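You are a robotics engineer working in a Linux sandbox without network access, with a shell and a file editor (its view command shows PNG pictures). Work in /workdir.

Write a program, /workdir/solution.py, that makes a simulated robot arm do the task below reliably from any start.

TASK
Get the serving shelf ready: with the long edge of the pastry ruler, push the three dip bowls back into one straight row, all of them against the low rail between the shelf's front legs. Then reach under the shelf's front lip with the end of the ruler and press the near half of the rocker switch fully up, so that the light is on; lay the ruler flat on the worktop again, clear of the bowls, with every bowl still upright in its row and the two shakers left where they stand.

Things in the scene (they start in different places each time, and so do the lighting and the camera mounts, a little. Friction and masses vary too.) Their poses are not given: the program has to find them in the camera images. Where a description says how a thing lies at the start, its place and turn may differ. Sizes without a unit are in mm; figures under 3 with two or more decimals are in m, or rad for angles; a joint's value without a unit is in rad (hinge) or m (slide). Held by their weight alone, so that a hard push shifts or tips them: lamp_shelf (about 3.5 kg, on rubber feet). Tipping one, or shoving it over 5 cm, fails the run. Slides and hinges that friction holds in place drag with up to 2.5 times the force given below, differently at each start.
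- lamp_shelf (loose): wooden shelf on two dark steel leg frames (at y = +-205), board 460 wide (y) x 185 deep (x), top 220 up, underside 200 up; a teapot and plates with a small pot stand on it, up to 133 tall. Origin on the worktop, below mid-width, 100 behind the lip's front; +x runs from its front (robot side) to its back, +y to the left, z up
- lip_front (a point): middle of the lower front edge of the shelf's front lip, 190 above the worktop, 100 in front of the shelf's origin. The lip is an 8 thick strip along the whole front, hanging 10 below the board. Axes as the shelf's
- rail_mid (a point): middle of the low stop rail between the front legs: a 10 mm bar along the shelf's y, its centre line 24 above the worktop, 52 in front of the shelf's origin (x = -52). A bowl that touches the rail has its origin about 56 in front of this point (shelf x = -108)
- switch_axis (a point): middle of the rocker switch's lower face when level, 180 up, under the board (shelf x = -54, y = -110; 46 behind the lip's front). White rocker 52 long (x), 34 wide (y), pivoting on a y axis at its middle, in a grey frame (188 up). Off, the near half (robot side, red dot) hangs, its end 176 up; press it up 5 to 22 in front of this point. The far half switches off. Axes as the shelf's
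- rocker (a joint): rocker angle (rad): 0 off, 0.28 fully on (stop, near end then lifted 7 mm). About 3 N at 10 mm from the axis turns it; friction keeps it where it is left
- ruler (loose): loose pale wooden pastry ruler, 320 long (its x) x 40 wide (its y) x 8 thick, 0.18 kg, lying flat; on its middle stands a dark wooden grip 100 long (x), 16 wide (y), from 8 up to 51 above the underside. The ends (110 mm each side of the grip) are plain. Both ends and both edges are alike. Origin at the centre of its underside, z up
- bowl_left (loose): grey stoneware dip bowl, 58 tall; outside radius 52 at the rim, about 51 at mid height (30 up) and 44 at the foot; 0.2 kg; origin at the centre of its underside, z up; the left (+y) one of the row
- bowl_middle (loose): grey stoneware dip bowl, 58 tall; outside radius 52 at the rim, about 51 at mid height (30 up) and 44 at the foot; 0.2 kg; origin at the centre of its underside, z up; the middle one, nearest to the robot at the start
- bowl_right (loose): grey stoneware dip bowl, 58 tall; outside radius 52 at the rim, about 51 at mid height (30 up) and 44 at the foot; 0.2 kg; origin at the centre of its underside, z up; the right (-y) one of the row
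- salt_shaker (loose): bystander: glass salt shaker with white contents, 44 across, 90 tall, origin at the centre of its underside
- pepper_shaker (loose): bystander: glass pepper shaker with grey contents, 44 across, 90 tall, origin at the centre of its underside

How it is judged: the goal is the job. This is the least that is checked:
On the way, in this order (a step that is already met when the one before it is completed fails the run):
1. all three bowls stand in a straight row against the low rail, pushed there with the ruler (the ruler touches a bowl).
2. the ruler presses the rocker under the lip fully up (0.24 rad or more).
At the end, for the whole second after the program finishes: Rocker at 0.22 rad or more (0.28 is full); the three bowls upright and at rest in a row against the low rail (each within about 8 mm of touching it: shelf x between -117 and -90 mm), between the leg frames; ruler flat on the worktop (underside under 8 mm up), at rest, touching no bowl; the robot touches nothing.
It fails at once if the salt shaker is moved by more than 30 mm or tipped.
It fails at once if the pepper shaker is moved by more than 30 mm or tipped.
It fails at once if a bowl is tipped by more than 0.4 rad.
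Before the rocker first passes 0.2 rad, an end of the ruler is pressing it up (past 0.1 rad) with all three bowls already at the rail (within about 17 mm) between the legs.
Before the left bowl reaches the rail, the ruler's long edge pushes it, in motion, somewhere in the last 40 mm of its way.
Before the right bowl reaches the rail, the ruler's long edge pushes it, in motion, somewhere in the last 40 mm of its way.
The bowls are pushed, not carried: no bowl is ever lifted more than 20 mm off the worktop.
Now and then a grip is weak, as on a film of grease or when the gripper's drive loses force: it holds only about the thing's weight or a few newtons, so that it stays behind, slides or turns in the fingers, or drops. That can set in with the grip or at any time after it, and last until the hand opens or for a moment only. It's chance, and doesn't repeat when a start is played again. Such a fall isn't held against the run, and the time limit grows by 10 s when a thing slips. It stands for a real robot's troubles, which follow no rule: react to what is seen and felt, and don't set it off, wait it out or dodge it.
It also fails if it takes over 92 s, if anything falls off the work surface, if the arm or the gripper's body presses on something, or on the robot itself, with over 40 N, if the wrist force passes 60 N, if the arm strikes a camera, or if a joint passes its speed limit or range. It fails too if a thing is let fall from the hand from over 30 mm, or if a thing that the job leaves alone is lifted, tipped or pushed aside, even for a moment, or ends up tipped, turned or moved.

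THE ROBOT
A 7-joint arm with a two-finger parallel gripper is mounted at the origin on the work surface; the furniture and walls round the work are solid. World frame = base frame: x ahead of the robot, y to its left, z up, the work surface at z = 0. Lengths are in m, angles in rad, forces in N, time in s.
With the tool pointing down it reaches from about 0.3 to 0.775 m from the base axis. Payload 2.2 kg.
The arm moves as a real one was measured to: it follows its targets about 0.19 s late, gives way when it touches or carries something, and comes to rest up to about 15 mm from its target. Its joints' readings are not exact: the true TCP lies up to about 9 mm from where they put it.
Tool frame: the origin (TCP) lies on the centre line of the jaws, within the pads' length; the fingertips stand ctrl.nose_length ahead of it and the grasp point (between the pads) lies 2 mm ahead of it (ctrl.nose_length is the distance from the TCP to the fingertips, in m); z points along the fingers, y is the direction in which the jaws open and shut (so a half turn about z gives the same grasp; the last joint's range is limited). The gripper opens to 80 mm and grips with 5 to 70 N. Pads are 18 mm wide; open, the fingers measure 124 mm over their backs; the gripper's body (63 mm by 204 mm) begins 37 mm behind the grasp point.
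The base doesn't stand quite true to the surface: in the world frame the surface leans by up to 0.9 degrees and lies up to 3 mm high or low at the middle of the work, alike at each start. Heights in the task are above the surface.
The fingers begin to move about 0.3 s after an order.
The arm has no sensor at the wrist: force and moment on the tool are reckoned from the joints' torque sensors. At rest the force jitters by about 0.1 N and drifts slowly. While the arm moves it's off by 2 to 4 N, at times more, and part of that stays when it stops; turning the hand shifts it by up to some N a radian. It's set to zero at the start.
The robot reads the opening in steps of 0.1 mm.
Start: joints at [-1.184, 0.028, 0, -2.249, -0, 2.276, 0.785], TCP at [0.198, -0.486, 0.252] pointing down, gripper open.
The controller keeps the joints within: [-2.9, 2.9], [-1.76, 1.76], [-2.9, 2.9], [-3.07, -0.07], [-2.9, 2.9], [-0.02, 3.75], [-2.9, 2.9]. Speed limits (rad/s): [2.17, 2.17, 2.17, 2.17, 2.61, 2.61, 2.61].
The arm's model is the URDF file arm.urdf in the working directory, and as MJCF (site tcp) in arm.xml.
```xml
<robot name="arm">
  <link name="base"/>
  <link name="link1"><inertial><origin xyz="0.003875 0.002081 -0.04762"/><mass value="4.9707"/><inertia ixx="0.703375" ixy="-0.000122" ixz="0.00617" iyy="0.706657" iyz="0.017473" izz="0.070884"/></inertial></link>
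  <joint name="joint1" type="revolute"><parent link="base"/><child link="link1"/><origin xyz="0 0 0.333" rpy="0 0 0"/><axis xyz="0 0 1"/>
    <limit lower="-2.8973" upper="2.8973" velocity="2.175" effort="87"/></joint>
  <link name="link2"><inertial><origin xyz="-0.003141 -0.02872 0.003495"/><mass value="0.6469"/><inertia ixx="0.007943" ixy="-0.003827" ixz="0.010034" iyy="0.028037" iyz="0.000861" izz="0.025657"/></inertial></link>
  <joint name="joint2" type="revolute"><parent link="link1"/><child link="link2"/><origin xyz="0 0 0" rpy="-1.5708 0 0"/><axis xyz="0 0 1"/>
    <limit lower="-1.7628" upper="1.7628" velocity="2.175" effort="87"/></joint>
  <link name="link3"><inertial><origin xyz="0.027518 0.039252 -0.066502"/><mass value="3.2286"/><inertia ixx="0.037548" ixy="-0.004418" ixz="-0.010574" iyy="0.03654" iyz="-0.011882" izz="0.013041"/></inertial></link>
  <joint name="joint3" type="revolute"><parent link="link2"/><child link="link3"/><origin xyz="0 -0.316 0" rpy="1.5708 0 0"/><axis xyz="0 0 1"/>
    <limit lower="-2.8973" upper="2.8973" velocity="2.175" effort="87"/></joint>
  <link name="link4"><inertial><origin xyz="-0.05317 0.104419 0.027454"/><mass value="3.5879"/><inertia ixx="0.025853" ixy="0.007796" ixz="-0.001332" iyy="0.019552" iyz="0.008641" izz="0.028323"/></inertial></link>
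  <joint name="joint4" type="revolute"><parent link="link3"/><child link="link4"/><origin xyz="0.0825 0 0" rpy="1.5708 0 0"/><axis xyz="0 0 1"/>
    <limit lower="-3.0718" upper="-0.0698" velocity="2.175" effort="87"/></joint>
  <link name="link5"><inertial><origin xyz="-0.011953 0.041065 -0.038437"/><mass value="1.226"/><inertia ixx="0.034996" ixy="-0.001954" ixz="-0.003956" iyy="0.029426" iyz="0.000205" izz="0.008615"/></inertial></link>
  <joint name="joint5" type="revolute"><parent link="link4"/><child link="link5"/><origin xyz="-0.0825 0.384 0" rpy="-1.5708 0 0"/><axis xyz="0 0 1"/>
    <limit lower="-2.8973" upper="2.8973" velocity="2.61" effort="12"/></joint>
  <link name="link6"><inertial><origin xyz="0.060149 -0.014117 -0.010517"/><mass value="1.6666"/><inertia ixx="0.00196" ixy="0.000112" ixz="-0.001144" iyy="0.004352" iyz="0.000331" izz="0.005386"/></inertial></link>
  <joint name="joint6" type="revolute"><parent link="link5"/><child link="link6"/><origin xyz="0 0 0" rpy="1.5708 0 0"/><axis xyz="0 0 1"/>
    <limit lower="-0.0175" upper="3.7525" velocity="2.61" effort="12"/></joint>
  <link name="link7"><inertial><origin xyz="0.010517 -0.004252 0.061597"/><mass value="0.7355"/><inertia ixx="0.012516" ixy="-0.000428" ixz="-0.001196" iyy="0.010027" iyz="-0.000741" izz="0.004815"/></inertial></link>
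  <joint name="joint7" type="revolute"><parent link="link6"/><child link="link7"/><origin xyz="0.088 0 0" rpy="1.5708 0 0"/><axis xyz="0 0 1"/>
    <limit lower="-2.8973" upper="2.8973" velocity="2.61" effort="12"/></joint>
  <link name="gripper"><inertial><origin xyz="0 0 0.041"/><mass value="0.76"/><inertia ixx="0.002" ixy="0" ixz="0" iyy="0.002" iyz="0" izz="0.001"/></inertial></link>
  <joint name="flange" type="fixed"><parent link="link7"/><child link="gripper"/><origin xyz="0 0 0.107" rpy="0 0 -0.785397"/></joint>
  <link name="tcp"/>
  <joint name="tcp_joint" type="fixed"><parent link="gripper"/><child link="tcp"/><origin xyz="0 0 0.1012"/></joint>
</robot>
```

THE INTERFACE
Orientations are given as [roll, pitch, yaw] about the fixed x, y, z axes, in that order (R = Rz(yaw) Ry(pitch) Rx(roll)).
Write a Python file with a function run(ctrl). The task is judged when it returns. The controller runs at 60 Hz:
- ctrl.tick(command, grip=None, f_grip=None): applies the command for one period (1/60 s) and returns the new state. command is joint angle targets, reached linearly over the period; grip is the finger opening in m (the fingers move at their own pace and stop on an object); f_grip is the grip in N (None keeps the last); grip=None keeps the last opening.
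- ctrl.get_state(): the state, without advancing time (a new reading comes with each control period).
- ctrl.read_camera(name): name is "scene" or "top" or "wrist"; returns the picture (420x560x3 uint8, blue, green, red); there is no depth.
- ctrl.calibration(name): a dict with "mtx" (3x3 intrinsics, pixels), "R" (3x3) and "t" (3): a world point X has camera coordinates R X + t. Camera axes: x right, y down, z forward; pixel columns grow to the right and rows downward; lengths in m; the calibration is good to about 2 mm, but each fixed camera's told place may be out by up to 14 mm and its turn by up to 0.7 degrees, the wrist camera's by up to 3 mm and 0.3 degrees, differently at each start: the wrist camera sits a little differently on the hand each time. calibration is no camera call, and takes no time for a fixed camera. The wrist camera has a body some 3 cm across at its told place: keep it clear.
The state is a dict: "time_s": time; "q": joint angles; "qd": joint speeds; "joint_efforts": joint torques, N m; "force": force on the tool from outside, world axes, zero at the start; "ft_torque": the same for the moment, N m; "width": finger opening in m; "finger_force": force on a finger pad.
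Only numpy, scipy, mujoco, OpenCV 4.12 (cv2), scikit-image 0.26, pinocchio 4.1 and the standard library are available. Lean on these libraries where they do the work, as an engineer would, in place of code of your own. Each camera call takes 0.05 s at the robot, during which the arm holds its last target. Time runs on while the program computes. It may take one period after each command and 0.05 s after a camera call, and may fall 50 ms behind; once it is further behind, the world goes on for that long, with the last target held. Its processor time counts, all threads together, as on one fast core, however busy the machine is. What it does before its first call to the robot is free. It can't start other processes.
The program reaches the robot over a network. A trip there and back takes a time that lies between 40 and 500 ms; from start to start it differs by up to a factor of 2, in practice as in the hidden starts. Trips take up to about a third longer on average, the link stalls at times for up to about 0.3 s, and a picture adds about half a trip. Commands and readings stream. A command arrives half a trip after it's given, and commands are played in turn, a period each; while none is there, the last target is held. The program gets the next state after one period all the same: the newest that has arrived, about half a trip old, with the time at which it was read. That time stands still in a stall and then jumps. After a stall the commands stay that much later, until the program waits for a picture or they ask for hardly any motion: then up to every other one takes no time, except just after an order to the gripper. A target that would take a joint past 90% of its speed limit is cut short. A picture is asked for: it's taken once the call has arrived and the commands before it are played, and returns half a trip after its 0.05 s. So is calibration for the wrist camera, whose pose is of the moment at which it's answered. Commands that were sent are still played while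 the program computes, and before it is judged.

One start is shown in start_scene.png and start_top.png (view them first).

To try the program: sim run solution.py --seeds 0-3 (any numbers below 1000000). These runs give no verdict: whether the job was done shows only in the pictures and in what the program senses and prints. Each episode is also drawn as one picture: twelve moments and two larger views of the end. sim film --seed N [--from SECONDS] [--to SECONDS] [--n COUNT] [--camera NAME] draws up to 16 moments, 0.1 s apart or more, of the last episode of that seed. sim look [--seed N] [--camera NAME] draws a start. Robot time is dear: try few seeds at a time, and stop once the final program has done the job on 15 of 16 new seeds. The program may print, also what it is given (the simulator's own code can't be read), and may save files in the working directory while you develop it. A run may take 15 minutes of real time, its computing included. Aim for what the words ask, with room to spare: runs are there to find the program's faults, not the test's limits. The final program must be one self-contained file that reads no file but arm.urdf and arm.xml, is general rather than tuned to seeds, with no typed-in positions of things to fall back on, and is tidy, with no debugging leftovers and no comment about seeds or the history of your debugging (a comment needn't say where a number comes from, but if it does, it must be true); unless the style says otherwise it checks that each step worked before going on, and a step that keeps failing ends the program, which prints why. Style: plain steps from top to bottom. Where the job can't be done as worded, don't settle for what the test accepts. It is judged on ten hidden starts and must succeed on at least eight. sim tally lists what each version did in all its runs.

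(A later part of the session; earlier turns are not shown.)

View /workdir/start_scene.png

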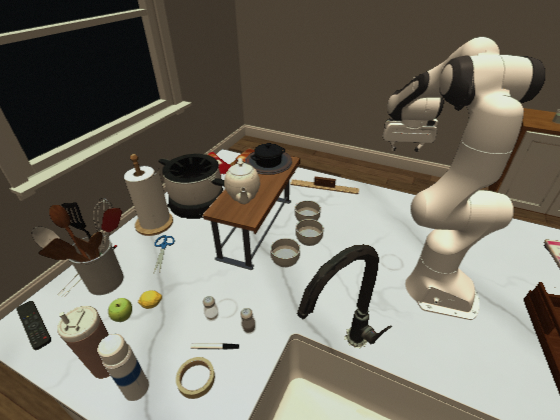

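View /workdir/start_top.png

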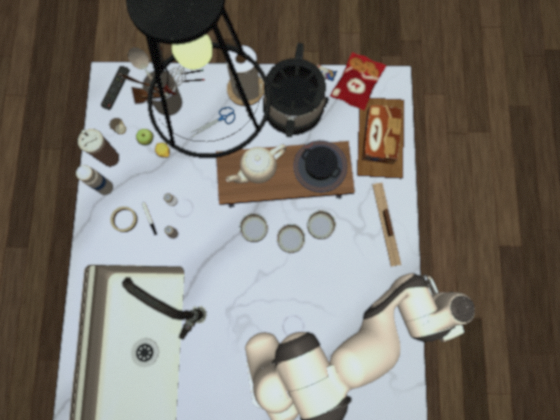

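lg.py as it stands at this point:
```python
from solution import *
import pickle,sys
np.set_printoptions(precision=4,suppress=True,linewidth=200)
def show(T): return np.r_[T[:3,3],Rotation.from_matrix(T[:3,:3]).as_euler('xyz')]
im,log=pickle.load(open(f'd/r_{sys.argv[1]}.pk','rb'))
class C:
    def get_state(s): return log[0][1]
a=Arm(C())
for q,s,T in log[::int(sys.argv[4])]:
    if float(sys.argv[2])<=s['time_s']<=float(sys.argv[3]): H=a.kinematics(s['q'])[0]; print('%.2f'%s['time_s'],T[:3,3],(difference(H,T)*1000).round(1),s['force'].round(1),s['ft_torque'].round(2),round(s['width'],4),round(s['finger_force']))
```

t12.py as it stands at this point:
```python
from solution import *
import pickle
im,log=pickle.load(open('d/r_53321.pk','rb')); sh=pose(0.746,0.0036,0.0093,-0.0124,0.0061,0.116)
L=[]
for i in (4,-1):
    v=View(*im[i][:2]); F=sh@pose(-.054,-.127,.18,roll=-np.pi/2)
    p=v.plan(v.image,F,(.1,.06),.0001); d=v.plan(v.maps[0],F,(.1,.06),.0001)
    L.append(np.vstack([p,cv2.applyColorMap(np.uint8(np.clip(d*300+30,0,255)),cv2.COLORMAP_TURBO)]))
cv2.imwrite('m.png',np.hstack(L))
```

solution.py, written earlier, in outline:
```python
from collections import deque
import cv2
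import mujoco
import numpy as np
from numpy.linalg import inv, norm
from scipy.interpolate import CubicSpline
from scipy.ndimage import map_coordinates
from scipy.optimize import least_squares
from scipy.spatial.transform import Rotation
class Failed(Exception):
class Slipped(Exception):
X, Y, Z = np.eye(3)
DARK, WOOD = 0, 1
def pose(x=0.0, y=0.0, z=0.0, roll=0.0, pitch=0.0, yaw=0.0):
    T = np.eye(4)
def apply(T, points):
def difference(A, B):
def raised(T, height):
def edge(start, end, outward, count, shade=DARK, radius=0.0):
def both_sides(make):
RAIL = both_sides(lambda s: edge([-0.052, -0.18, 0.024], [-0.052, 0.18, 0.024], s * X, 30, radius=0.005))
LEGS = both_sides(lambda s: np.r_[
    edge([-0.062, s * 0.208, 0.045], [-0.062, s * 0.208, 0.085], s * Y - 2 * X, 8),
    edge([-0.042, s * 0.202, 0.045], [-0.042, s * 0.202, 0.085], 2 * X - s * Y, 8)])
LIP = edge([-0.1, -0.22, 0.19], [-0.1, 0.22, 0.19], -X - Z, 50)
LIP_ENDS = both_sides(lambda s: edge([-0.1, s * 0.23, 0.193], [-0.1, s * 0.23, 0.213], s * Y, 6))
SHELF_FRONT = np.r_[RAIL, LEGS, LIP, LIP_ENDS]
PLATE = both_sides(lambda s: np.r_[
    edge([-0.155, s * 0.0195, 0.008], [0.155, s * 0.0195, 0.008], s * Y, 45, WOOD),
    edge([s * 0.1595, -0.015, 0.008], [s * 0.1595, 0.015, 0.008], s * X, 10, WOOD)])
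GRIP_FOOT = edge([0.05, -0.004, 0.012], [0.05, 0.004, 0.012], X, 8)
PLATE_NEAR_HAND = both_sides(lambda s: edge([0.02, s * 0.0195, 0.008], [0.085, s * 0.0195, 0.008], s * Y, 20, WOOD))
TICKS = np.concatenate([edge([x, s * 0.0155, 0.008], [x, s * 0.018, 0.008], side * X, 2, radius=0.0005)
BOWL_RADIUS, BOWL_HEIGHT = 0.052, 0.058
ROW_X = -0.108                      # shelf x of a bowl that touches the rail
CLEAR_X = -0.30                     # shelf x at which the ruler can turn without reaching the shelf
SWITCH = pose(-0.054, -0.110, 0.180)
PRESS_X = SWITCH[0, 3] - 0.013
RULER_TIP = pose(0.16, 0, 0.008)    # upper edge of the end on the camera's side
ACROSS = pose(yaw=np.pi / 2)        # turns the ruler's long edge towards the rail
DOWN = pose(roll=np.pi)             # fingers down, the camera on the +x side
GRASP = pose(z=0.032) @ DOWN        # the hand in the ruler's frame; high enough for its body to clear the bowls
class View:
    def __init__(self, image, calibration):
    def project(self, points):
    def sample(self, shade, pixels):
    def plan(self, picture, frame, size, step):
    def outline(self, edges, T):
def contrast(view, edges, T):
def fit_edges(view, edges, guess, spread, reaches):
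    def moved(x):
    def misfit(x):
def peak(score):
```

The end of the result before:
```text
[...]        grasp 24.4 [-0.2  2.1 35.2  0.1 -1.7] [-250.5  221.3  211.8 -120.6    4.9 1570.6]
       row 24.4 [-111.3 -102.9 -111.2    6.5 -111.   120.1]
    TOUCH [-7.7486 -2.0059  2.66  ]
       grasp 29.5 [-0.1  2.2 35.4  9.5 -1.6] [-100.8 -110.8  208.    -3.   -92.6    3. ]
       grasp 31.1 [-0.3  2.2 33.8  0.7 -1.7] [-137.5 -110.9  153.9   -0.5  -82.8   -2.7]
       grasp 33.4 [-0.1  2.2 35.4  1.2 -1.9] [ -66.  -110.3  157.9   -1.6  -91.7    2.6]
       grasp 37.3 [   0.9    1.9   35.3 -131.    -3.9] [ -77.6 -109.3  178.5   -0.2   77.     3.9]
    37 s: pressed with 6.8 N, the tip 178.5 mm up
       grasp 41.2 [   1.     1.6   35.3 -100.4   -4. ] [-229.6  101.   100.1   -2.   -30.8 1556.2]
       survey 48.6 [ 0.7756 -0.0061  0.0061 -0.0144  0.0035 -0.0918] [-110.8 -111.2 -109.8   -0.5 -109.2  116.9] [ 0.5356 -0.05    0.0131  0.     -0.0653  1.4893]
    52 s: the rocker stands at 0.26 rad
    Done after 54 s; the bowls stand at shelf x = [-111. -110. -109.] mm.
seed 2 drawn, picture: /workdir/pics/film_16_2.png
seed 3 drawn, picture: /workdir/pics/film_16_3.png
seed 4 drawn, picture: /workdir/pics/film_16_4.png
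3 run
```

```bash
cd /workdir; python3 lg.py 57009 33.4 37.3 9; cat > t12.py <<'E'
from solution import *
import pickle,sys
L=[]
for k,sh in ((53321,pose(0.746,0.0036,0.0093,-0.0124,0.0061,0.116)),(56675,pose(0.7224,0.0435,0.0051,-0.0217,0.0035,-0.0974)),(55558,pose(0.721,0.0986,0.0063,-0.0177,0.008,0.0266)),(57009,pose(0.771,-0.0061,0.0061,-0.0144,0.0035,-0.0913))):
    im,log=pickle.load(open(f'd/r_{k}.pk','rb'))
    v=View(*im[-1][:2]); F=sh@pose(-.054,-.127,.18,roll=-np.pi/2)
    L.append(cv2.convertScaleAbs(v.plan(im[-1][0],F,(.1,.05),.0001),alpha=1.3)); print(rocker_angle(v,sh))
cv2.imwrite('m.png',np.vstack([np.hstack(L[:2]),np.hstack(L[2:])]))
E
python3 t12.py
```

View /workdir/m.png

```text
33.45 [ 0.5355 -0.089   0.1835] [ 1.  -0.8 -2.  -1.7 -1.1  2.3] [ 1.4 -0.8 -2.9] [-0.03 -0.09  0.06] 0.0156 70
33.60 [ 0.5355 -0.089   0.1864] [ 1.  -0.9 -4.8 -1.8 -1.3  2.2] [ 1.5 -1.  -3.1] [-0.05 -0.13  0.07] 0.0156 70
33.75 [ 0.5355 -0.0889  0.1894] [ 0.4 -0.8 -6.4 -1.5  0.6  2.3] [ 1.8 -1.4 -3. ] [-0.12 -0.16  0.11] 0.0156 70
33.90 [ 0.5355 -0.0889  0.1923] [ 0.  -0.7 -6.3 -1.6  0.9  2.3] [ 3.1 -0.8 -2.3] [-0.05 -0.32  0.12] 0.0156 70
34.05 [ 0.5355 -0.0889  0.1953] [-0.2 -0.6 -5.8 -1.7  0.7  2.4] [ 3.8 -0.5 -2.1] [ 0.   -0.43  0.14] 0.0156 70
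34.20 [ 0.5355 -0.0888  0.1982] [-0.1 -0.6 -5.5 -1.9  0.6  2.5] [ 3.9 -0.6 -1.5] [-0.04 -0.43  0.14] 0.0156 70
34.35 [ 0.5356 -0.0888  0.2012] [ 0.3 -0.7 -5.4 -1.6  0.5  2.2] [ 4.  -0.4 -2.1] [ 0.01 -0.47  0.14] 0.0156 70
34.50 [ 0.5356 -0.0887  0.2041] [-0.3 -0.5 -6.5 -1.1  3.7  2.1] [ 3.9  0.  -3.8] [ 0.13 -0.26  0.11] 0.0156 70
34.65 [ 0.5356 -0.0887  0.2071] [-0.8 -0.4 -8.6 -0.6  7.   2.2] [ 4.1 -0.3 -4. ] [ 0.07 -0.21  0.11] 0.0156 70
34.80 [ 0.5356 -0.0886  0.21  ] [ -1.3  -0.3 -10.3  -0.1  10.6   2.3] [ 4.5 -0.5 -5.5] [ 0.06 -0.23  0.12] 0.0156 70
34.95 [ 0.5356 -0.0886  0.213 ] [ -1.5  -0.3 -11.6   0.3  13.5   2.3] [ 4.3 -0.7 -5.9] [ 0.07 -0.14  0.12] 0.0156 70
35.10 [ 0.5356 -0.0885  0.2159] [ -1.8  -0.4 -12.6   0.6  15.9   2.1] [ 5.7 -0.6 -6.1] [ 0.06 -0.19  0.14] 0.0156 70
35.25 [ 0.5356 -0.0885  0.2189] [ -2.3  -0.3 -14.    1.1  19.4   2.1] [ 5.  -0.7 -6.2] [ 0.06 -0.    0.12] 0.0156 70
35.40 [ 0.5356 -0.0884  0.2218] [ -2.8  -0.2 -15.2   1.6  22.1   1.9] [ 4.9 -1.5 -6.7] [-0.07  0.04  0.17] 0.0156 70
35.54 [ 0.5356 -0.0884  0.2248] [ -3.5  -0.1 -16.    2.   24.7   1.8] [ 3.5 -0.5 -7.7] [0.11 0.35 0.09] 0.0156 70
35.70 [ 0.5357 -0.0884  0.2277] [ -4.8   0.  -17.5   2.7  29.6   1.7] [ 3.7 -0.2 -8.7] [0.18 0.41 0.08] 0.0156 70
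35.85 [ 0.5357 -0.0883  0.2307] [ -5.5   0.1 -19.2   3.3  33.3   1.7] [ 3.7 -0.  -8.5] [0.21 0.55 0.06] 0.0156 70
36.00 [ 0.5357 -0.0883  0.2336] [ -5.7   0.1 -20.4   3.5  35.7   1.6] [ 4.5  0.7 -8.6] [0.31 0.44 0.15] 0.0156 70
36.15 [ 0.5357 -0.0882  0.2366] [ -5.7   0.1 -21.    3.6  36.5   1.5] [ 4.8  0.4 -9.3] [0.21 0.33 0.09] 0.0156 70
36.30 [ 0.5357 -0.0882  0.2395] [ -5.6   0.1 -21.4   3.6  37.    1.4] [ 5.8  0.2 -9.5] [ 0.12  0.26 -0.04] 0.0156 70
36.45 [ 0.5357 -0.0881  0.2425] [ -5.6  -0.  -21.6   3.6  37.4   1.4] [ 5.9 -0.7 -9.4] [-0.02  0.17  0.07] 0.0156 70
36.60 [ 0.5357 -0.0881  0.2454] [ -5.6  -0.1 -21.7   3.6  37.5   1.3] [ 5.4  0.2 -9.2] [0.27 0.31 0.28] 0.0156 70
36.75 [ 0.5357 -0.0881  0.2458] [ -5.6  -0.1 -19.3   3.6  37.8   1.2] [ 6.3 -0.5 -9.9] [0.02 0.22 0.06] 0.0156 70
36.90 [ 0.5357 -0.0881  0.2458] [ -5.3  -0.1 -17.2   3.1  35.    1.3] [ 5.6 -0.6 -9. ] [-0.03  0.26  0.02] 0.0156 70
37.30 [ 0.5357 -0.0881  0.2457] [ -5.3  -0.  -16.9   3.1  34.8   1.4] [ 6.  -0.8 -9.9] [-0.03  0.22  0.03] 0.0156 70
0.2900000000000001
0.2700000000000001
0.25000000000000006
0.26000000000000006
```

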